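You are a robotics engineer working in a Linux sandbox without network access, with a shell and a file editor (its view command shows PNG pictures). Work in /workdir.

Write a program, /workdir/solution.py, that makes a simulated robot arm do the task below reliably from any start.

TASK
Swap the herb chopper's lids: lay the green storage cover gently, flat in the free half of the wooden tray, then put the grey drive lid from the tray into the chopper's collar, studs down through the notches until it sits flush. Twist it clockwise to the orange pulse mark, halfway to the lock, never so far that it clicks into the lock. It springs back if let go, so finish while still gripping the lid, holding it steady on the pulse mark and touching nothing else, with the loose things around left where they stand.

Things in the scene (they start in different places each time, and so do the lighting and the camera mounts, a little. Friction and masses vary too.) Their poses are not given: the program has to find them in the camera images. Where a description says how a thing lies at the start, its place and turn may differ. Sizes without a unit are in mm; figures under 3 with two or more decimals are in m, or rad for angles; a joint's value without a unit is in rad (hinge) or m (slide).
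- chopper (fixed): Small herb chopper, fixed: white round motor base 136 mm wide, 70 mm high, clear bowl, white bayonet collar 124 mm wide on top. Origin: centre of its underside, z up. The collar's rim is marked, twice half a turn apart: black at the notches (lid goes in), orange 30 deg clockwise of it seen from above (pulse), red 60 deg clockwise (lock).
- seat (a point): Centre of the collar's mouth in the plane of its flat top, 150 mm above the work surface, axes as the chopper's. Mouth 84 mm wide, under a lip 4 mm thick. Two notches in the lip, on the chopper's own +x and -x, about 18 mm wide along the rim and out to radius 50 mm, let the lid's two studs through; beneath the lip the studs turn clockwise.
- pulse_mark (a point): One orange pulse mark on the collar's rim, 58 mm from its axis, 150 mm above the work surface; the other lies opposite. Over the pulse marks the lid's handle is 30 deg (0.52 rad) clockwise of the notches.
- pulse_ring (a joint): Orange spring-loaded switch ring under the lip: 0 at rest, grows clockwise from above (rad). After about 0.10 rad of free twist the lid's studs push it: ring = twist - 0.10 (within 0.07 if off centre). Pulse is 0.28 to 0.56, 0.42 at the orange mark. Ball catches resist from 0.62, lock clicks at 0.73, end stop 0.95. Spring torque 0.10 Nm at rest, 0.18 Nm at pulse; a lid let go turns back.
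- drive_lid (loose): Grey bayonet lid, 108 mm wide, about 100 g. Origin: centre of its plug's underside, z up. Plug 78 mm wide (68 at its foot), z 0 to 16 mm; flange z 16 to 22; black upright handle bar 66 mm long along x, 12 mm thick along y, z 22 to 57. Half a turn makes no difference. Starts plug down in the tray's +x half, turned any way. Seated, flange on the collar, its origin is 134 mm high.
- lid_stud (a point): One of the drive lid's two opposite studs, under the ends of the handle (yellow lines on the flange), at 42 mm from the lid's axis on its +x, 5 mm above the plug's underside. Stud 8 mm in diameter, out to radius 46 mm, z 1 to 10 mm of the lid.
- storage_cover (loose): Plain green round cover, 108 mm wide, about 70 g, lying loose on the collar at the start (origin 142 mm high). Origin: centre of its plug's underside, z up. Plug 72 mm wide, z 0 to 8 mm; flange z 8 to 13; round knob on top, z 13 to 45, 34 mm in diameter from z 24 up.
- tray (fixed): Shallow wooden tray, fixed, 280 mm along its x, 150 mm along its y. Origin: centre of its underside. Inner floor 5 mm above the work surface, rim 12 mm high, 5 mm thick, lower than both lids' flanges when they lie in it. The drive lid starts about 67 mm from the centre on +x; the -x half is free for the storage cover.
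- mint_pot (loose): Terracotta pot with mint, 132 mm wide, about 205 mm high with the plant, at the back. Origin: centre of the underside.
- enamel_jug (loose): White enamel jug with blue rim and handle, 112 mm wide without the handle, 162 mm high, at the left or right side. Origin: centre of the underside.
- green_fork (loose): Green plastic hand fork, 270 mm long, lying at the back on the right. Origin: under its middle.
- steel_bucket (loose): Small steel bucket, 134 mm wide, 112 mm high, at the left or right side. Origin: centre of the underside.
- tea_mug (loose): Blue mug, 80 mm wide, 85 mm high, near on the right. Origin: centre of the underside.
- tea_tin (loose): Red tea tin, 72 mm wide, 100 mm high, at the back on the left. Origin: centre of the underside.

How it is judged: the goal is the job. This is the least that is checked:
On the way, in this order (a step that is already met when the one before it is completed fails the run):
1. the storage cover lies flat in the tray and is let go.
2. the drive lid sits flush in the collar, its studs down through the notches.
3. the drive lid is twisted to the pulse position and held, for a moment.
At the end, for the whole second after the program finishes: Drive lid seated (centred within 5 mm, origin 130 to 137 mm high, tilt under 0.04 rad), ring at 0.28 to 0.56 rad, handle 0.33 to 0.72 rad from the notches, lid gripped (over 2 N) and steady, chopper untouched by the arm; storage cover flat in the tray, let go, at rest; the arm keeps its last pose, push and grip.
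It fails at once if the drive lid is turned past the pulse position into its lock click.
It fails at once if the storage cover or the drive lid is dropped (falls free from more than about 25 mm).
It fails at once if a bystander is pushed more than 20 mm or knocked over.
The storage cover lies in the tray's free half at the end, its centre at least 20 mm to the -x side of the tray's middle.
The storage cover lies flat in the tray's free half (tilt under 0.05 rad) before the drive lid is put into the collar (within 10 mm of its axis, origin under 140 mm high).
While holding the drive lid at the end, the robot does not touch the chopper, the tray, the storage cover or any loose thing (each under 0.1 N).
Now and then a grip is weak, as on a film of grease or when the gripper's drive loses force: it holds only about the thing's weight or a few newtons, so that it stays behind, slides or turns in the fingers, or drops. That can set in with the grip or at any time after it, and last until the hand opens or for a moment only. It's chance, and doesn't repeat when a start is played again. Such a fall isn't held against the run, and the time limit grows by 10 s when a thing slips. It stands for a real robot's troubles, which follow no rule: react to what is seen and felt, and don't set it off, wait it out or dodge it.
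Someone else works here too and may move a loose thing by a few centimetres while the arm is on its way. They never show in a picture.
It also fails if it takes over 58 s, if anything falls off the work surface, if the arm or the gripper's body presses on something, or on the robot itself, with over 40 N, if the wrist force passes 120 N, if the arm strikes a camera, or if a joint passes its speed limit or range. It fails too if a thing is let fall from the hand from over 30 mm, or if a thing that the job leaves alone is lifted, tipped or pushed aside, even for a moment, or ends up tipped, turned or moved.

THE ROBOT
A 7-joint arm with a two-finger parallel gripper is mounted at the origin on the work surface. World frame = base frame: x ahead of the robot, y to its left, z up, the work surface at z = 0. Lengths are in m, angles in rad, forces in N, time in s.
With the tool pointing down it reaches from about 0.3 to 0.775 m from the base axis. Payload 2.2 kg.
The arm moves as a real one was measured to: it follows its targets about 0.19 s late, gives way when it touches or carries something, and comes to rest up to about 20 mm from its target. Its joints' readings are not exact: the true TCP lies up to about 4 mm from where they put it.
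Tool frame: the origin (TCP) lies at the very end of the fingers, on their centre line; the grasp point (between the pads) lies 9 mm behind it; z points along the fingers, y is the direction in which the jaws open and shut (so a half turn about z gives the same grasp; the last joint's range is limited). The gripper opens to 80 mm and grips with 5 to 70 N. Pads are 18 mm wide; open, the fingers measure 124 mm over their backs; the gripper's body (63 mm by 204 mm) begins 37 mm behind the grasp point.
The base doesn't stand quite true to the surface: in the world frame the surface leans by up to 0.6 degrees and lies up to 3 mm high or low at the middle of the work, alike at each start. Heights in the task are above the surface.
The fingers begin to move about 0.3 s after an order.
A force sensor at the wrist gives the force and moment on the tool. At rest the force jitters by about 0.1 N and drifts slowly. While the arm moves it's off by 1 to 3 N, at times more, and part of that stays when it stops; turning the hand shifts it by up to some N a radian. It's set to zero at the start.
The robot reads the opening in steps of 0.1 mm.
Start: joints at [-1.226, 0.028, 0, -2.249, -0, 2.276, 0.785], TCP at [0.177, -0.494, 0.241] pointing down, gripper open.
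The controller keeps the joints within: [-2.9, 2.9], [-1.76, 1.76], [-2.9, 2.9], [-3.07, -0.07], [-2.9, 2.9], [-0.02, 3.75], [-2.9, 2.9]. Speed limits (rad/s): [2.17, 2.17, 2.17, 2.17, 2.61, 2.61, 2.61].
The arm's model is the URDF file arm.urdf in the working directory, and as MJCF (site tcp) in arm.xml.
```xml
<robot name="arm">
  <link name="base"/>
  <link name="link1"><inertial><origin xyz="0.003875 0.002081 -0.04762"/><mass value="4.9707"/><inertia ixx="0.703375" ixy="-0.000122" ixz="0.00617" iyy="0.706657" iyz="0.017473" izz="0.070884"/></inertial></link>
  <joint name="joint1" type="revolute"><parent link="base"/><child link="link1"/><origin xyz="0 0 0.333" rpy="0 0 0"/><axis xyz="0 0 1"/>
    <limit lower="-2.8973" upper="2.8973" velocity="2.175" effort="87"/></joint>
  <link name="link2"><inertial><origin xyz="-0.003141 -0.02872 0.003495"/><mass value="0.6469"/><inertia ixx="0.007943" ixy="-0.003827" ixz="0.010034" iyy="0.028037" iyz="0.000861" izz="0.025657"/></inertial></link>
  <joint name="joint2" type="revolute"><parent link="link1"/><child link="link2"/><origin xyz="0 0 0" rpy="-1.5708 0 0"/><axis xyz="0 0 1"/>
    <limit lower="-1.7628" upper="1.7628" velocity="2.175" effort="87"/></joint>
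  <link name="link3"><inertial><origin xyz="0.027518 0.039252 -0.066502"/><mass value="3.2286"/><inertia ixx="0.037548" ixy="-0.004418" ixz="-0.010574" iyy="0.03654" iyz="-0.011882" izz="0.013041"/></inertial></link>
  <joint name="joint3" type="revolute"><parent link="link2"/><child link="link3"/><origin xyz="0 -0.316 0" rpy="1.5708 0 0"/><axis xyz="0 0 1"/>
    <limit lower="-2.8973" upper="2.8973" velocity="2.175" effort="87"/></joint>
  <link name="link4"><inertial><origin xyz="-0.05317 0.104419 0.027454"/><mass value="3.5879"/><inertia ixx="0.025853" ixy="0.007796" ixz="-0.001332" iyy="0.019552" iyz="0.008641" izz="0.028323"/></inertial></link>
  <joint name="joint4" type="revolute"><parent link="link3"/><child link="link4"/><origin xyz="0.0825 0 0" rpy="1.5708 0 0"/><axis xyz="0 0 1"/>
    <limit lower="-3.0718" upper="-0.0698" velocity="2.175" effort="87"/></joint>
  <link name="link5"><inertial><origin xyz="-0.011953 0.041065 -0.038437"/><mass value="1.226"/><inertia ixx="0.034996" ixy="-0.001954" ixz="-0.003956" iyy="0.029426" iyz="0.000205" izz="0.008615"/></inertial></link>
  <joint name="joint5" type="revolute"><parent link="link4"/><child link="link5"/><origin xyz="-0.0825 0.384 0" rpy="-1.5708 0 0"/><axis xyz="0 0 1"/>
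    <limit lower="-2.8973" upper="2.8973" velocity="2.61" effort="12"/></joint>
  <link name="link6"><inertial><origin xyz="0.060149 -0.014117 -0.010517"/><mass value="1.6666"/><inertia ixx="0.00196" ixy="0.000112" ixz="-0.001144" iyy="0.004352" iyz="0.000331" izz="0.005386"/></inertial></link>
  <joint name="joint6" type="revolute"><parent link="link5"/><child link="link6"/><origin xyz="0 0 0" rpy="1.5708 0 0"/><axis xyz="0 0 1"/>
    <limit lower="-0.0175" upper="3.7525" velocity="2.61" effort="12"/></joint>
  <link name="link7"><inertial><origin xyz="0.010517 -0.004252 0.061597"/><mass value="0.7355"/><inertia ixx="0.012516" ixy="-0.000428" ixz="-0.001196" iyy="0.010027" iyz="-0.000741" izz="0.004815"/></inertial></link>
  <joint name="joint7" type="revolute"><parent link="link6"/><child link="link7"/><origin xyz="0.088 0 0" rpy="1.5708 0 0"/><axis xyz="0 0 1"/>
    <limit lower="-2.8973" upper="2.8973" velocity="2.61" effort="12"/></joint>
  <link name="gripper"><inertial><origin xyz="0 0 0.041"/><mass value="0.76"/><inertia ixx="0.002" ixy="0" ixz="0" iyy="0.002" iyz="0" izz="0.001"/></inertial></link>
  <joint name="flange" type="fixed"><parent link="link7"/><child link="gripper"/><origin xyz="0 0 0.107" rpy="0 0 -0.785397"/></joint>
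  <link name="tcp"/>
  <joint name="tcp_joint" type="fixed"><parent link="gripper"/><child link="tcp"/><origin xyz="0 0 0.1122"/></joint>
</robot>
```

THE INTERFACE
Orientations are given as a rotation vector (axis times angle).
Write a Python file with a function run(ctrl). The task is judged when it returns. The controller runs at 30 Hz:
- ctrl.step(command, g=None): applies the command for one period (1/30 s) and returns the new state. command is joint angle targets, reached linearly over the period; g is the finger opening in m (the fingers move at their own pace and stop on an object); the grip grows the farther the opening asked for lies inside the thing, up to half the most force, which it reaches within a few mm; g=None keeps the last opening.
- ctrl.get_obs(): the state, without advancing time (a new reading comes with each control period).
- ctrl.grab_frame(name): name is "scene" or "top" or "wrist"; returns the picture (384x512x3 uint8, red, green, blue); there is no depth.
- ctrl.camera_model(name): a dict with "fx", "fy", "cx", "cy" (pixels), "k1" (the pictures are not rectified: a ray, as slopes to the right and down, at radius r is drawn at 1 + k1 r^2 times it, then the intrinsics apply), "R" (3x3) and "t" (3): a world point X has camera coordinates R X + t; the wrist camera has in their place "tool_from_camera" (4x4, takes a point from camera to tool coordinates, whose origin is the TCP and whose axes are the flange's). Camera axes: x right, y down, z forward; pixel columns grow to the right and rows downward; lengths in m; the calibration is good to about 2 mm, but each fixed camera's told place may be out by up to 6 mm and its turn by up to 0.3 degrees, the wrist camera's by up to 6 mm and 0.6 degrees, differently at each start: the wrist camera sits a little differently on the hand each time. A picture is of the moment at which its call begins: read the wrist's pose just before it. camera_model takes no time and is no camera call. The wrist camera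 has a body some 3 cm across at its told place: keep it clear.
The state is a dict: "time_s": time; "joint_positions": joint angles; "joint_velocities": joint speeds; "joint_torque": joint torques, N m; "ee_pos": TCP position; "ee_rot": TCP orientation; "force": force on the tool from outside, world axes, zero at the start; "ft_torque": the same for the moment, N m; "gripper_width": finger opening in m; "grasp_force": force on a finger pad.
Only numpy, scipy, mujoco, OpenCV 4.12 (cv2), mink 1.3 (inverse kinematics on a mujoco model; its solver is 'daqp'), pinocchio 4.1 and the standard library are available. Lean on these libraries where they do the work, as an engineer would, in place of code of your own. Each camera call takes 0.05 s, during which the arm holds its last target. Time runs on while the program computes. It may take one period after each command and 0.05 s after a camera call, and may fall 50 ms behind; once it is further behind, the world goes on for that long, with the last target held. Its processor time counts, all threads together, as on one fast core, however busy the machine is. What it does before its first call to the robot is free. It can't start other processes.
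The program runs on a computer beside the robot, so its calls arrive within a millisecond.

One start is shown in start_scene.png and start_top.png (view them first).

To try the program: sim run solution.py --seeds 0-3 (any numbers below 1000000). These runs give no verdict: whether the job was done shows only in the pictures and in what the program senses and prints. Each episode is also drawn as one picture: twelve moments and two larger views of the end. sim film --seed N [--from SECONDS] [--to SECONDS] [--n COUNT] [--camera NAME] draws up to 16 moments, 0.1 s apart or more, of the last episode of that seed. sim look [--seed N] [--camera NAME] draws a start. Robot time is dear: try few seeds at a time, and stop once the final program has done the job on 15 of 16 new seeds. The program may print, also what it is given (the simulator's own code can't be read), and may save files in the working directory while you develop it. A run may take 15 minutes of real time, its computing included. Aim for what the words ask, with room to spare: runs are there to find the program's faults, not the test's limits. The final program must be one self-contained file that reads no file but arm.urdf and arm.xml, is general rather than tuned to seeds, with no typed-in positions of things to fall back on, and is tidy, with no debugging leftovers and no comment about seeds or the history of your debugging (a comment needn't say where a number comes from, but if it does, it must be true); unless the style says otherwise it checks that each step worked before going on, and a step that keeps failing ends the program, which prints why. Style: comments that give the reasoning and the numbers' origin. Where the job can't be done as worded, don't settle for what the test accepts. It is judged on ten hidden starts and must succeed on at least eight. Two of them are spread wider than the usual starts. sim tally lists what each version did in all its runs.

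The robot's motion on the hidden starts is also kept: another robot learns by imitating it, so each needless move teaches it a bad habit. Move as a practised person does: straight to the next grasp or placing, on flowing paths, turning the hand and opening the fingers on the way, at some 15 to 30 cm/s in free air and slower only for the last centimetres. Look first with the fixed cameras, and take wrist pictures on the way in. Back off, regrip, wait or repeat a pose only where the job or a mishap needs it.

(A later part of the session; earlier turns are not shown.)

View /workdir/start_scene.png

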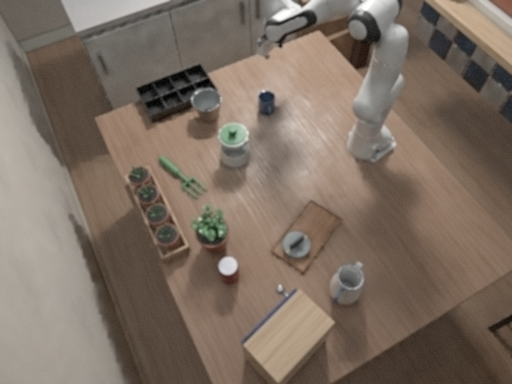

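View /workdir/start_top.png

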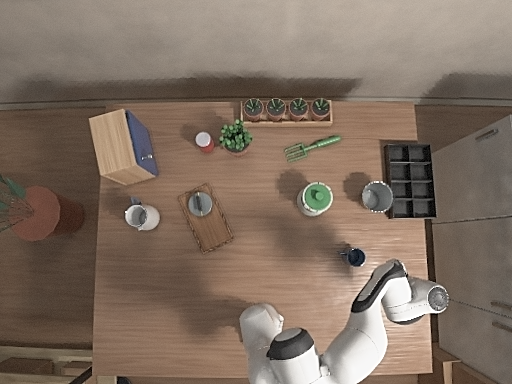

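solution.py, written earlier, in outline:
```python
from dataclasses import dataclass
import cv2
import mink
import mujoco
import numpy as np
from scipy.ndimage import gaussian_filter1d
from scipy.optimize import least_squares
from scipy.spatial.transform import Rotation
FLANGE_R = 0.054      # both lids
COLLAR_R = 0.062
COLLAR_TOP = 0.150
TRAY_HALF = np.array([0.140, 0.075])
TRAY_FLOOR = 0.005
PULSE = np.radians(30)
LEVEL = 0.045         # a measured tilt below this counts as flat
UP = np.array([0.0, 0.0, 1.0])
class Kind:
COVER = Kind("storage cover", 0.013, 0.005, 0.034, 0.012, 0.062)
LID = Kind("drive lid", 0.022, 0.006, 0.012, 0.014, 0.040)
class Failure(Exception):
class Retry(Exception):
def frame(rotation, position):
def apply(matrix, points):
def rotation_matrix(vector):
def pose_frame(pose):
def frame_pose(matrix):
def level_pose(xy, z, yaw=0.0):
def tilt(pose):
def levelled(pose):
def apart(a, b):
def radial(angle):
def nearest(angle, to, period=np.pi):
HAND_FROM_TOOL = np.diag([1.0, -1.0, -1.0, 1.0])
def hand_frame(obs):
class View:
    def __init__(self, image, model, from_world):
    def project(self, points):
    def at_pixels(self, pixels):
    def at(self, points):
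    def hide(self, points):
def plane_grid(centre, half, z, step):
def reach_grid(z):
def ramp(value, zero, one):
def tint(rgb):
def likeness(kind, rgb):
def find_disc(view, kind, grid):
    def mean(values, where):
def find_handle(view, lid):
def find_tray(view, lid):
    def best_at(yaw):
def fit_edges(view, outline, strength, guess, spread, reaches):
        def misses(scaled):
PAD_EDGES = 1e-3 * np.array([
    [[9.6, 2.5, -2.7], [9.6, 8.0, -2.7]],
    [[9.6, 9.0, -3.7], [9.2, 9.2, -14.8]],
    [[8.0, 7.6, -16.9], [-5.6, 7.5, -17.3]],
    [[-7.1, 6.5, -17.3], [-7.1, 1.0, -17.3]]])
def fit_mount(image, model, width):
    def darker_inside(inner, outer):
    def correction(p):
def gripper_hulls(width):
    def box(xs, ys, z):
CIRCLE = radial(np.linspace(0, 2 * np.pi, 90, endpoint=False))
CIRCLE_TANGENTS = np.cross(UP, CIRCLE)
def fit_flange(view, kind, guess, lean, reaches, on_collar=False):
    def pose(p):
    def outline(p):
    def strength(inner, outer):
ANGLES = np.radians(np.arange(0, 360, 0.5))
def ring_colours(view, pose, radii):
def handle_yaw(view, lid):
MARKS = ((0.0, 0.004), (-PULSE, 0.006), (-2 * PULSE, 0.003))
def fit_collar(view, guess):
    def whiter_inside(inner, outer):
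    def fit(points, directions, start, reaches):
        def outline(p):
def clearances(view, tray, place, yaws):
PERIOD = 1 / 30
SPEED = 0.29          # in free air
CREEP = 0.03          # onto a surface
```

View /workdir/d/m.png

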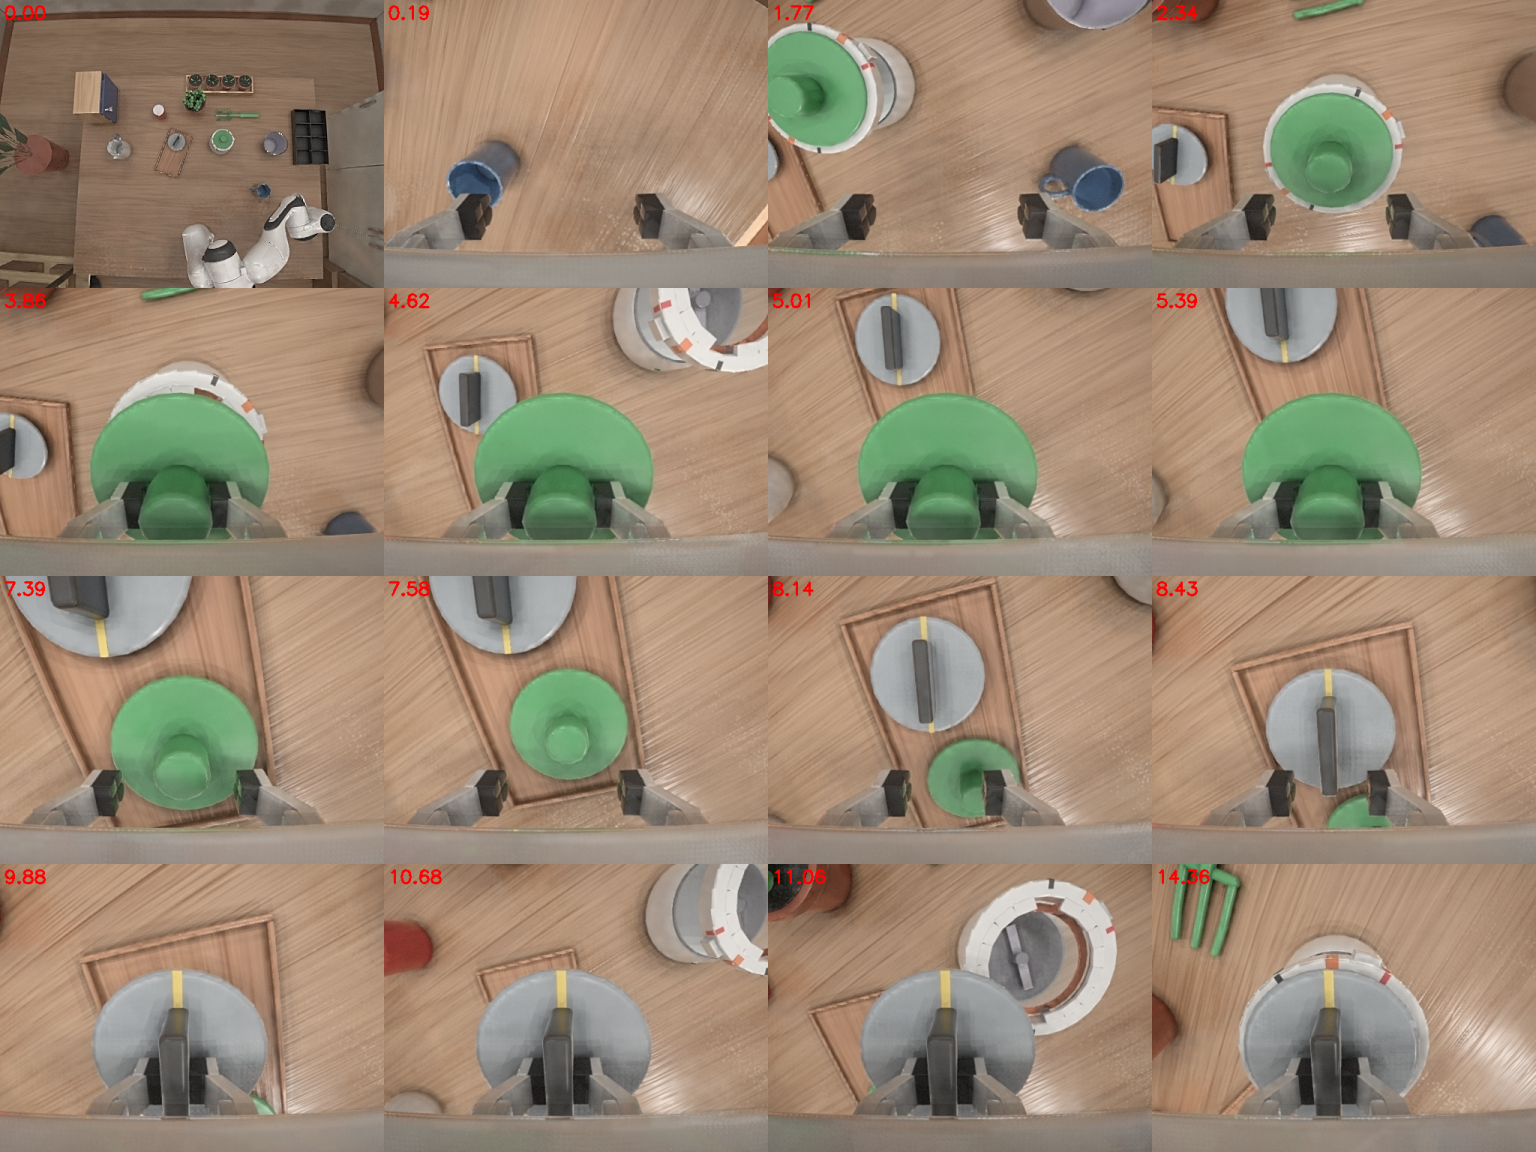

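```bash
cd /workdir; cat > t2.py <<'E'
from solution import *
import pickle,sys
np.set_printoptions(precision=1,suppress=True,linewidth=200)
L,F,E,C,M=pickle.load(open(sys.argv[1],'rb'));out=[]
for n,im,o in F:
    if n=='wrist' and abs(o['gripper_width']-.012)<.001:
        v=View(im,C['wrist'],np.linalg.inv(HAND_FROM_TOOL@M))
        for h in gripper_hulls(o['gripper_width']): v.hide(h)
        r=[]
        for oc,re in((0,(5,2)),(1,(5,2)),(1,(30,12,5,2))):
            p,s=fit_flange(v,LID,level_pose((0,0),-.014),.1,re,oc);r+=[p*1e3,round(s,2)]
        print(round(o['time_s'],2),*r);out.append(np.nan_to_num(v.image)[90:350,90:400].astype('u1'))
cv2.imwrite('d/m.png',cv2.resize(np.hstack(out[-2:])[...,::-1],None,fx=2.6,fy=2.6,interpolation=cv2.INTER_CUBIC))
E
python t2.py d/r_188513503.pkl
```

View /workdir/d/m.png

```text
9.88 [ -1.   -0.  -13.8   0.    4.  -28.4] 0.97 [ -1.1   0.2 -14.7   0.   -3.  -27.3] 0.84 [ -1.1   0.2 -14.7   0.   -2.5 -28.3] 0.88
10.29 [ -1.    0.1 -13.7   0.    0.5 -12.1] 0.91 [ -1.   -0.  -14.2   0.   -0.5 -31.4] 0.93 [ -1.   -0.  -14.2   0.   -0.7 -31.1] 0.93
10.68 [ -1.   -0.  -13.8   0.    4.  -19.2] 0.97 [ -1.    0.2 -14.2   0.  -11.2 -19.7] 0.95 [ -1.    0.2 -14.1   0.   -9.9 -22.9] 0.93
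11.06 [ -0.9  -0.  -13.8   0.    4.8 -14.4] 0.74 [ -1.1   0.3 -14.2   0.  -12.5 -28.8] 0.75 [ -1.1   0.3 -14.2   0.  -11.1 -30. ] 0.78
11.44 [ -1.7  -0.  -13.7   0.    4.9 -58.8] 0.76 [ -1.    0.1 -14.1   0.   -2.9 -41. ] 0.83 [ -0.9   0.1 -14.    0.   -3.5 -37. ] 0.84
14.36 [  0.   0. -14.   0.   0.   0.] 0.0 [ -0.7   0.  -14.    0.   11.7  -8.7] 0.88 [ -0.5   0.1 -11.8   0.  -33.3  11.2] 0.82
```

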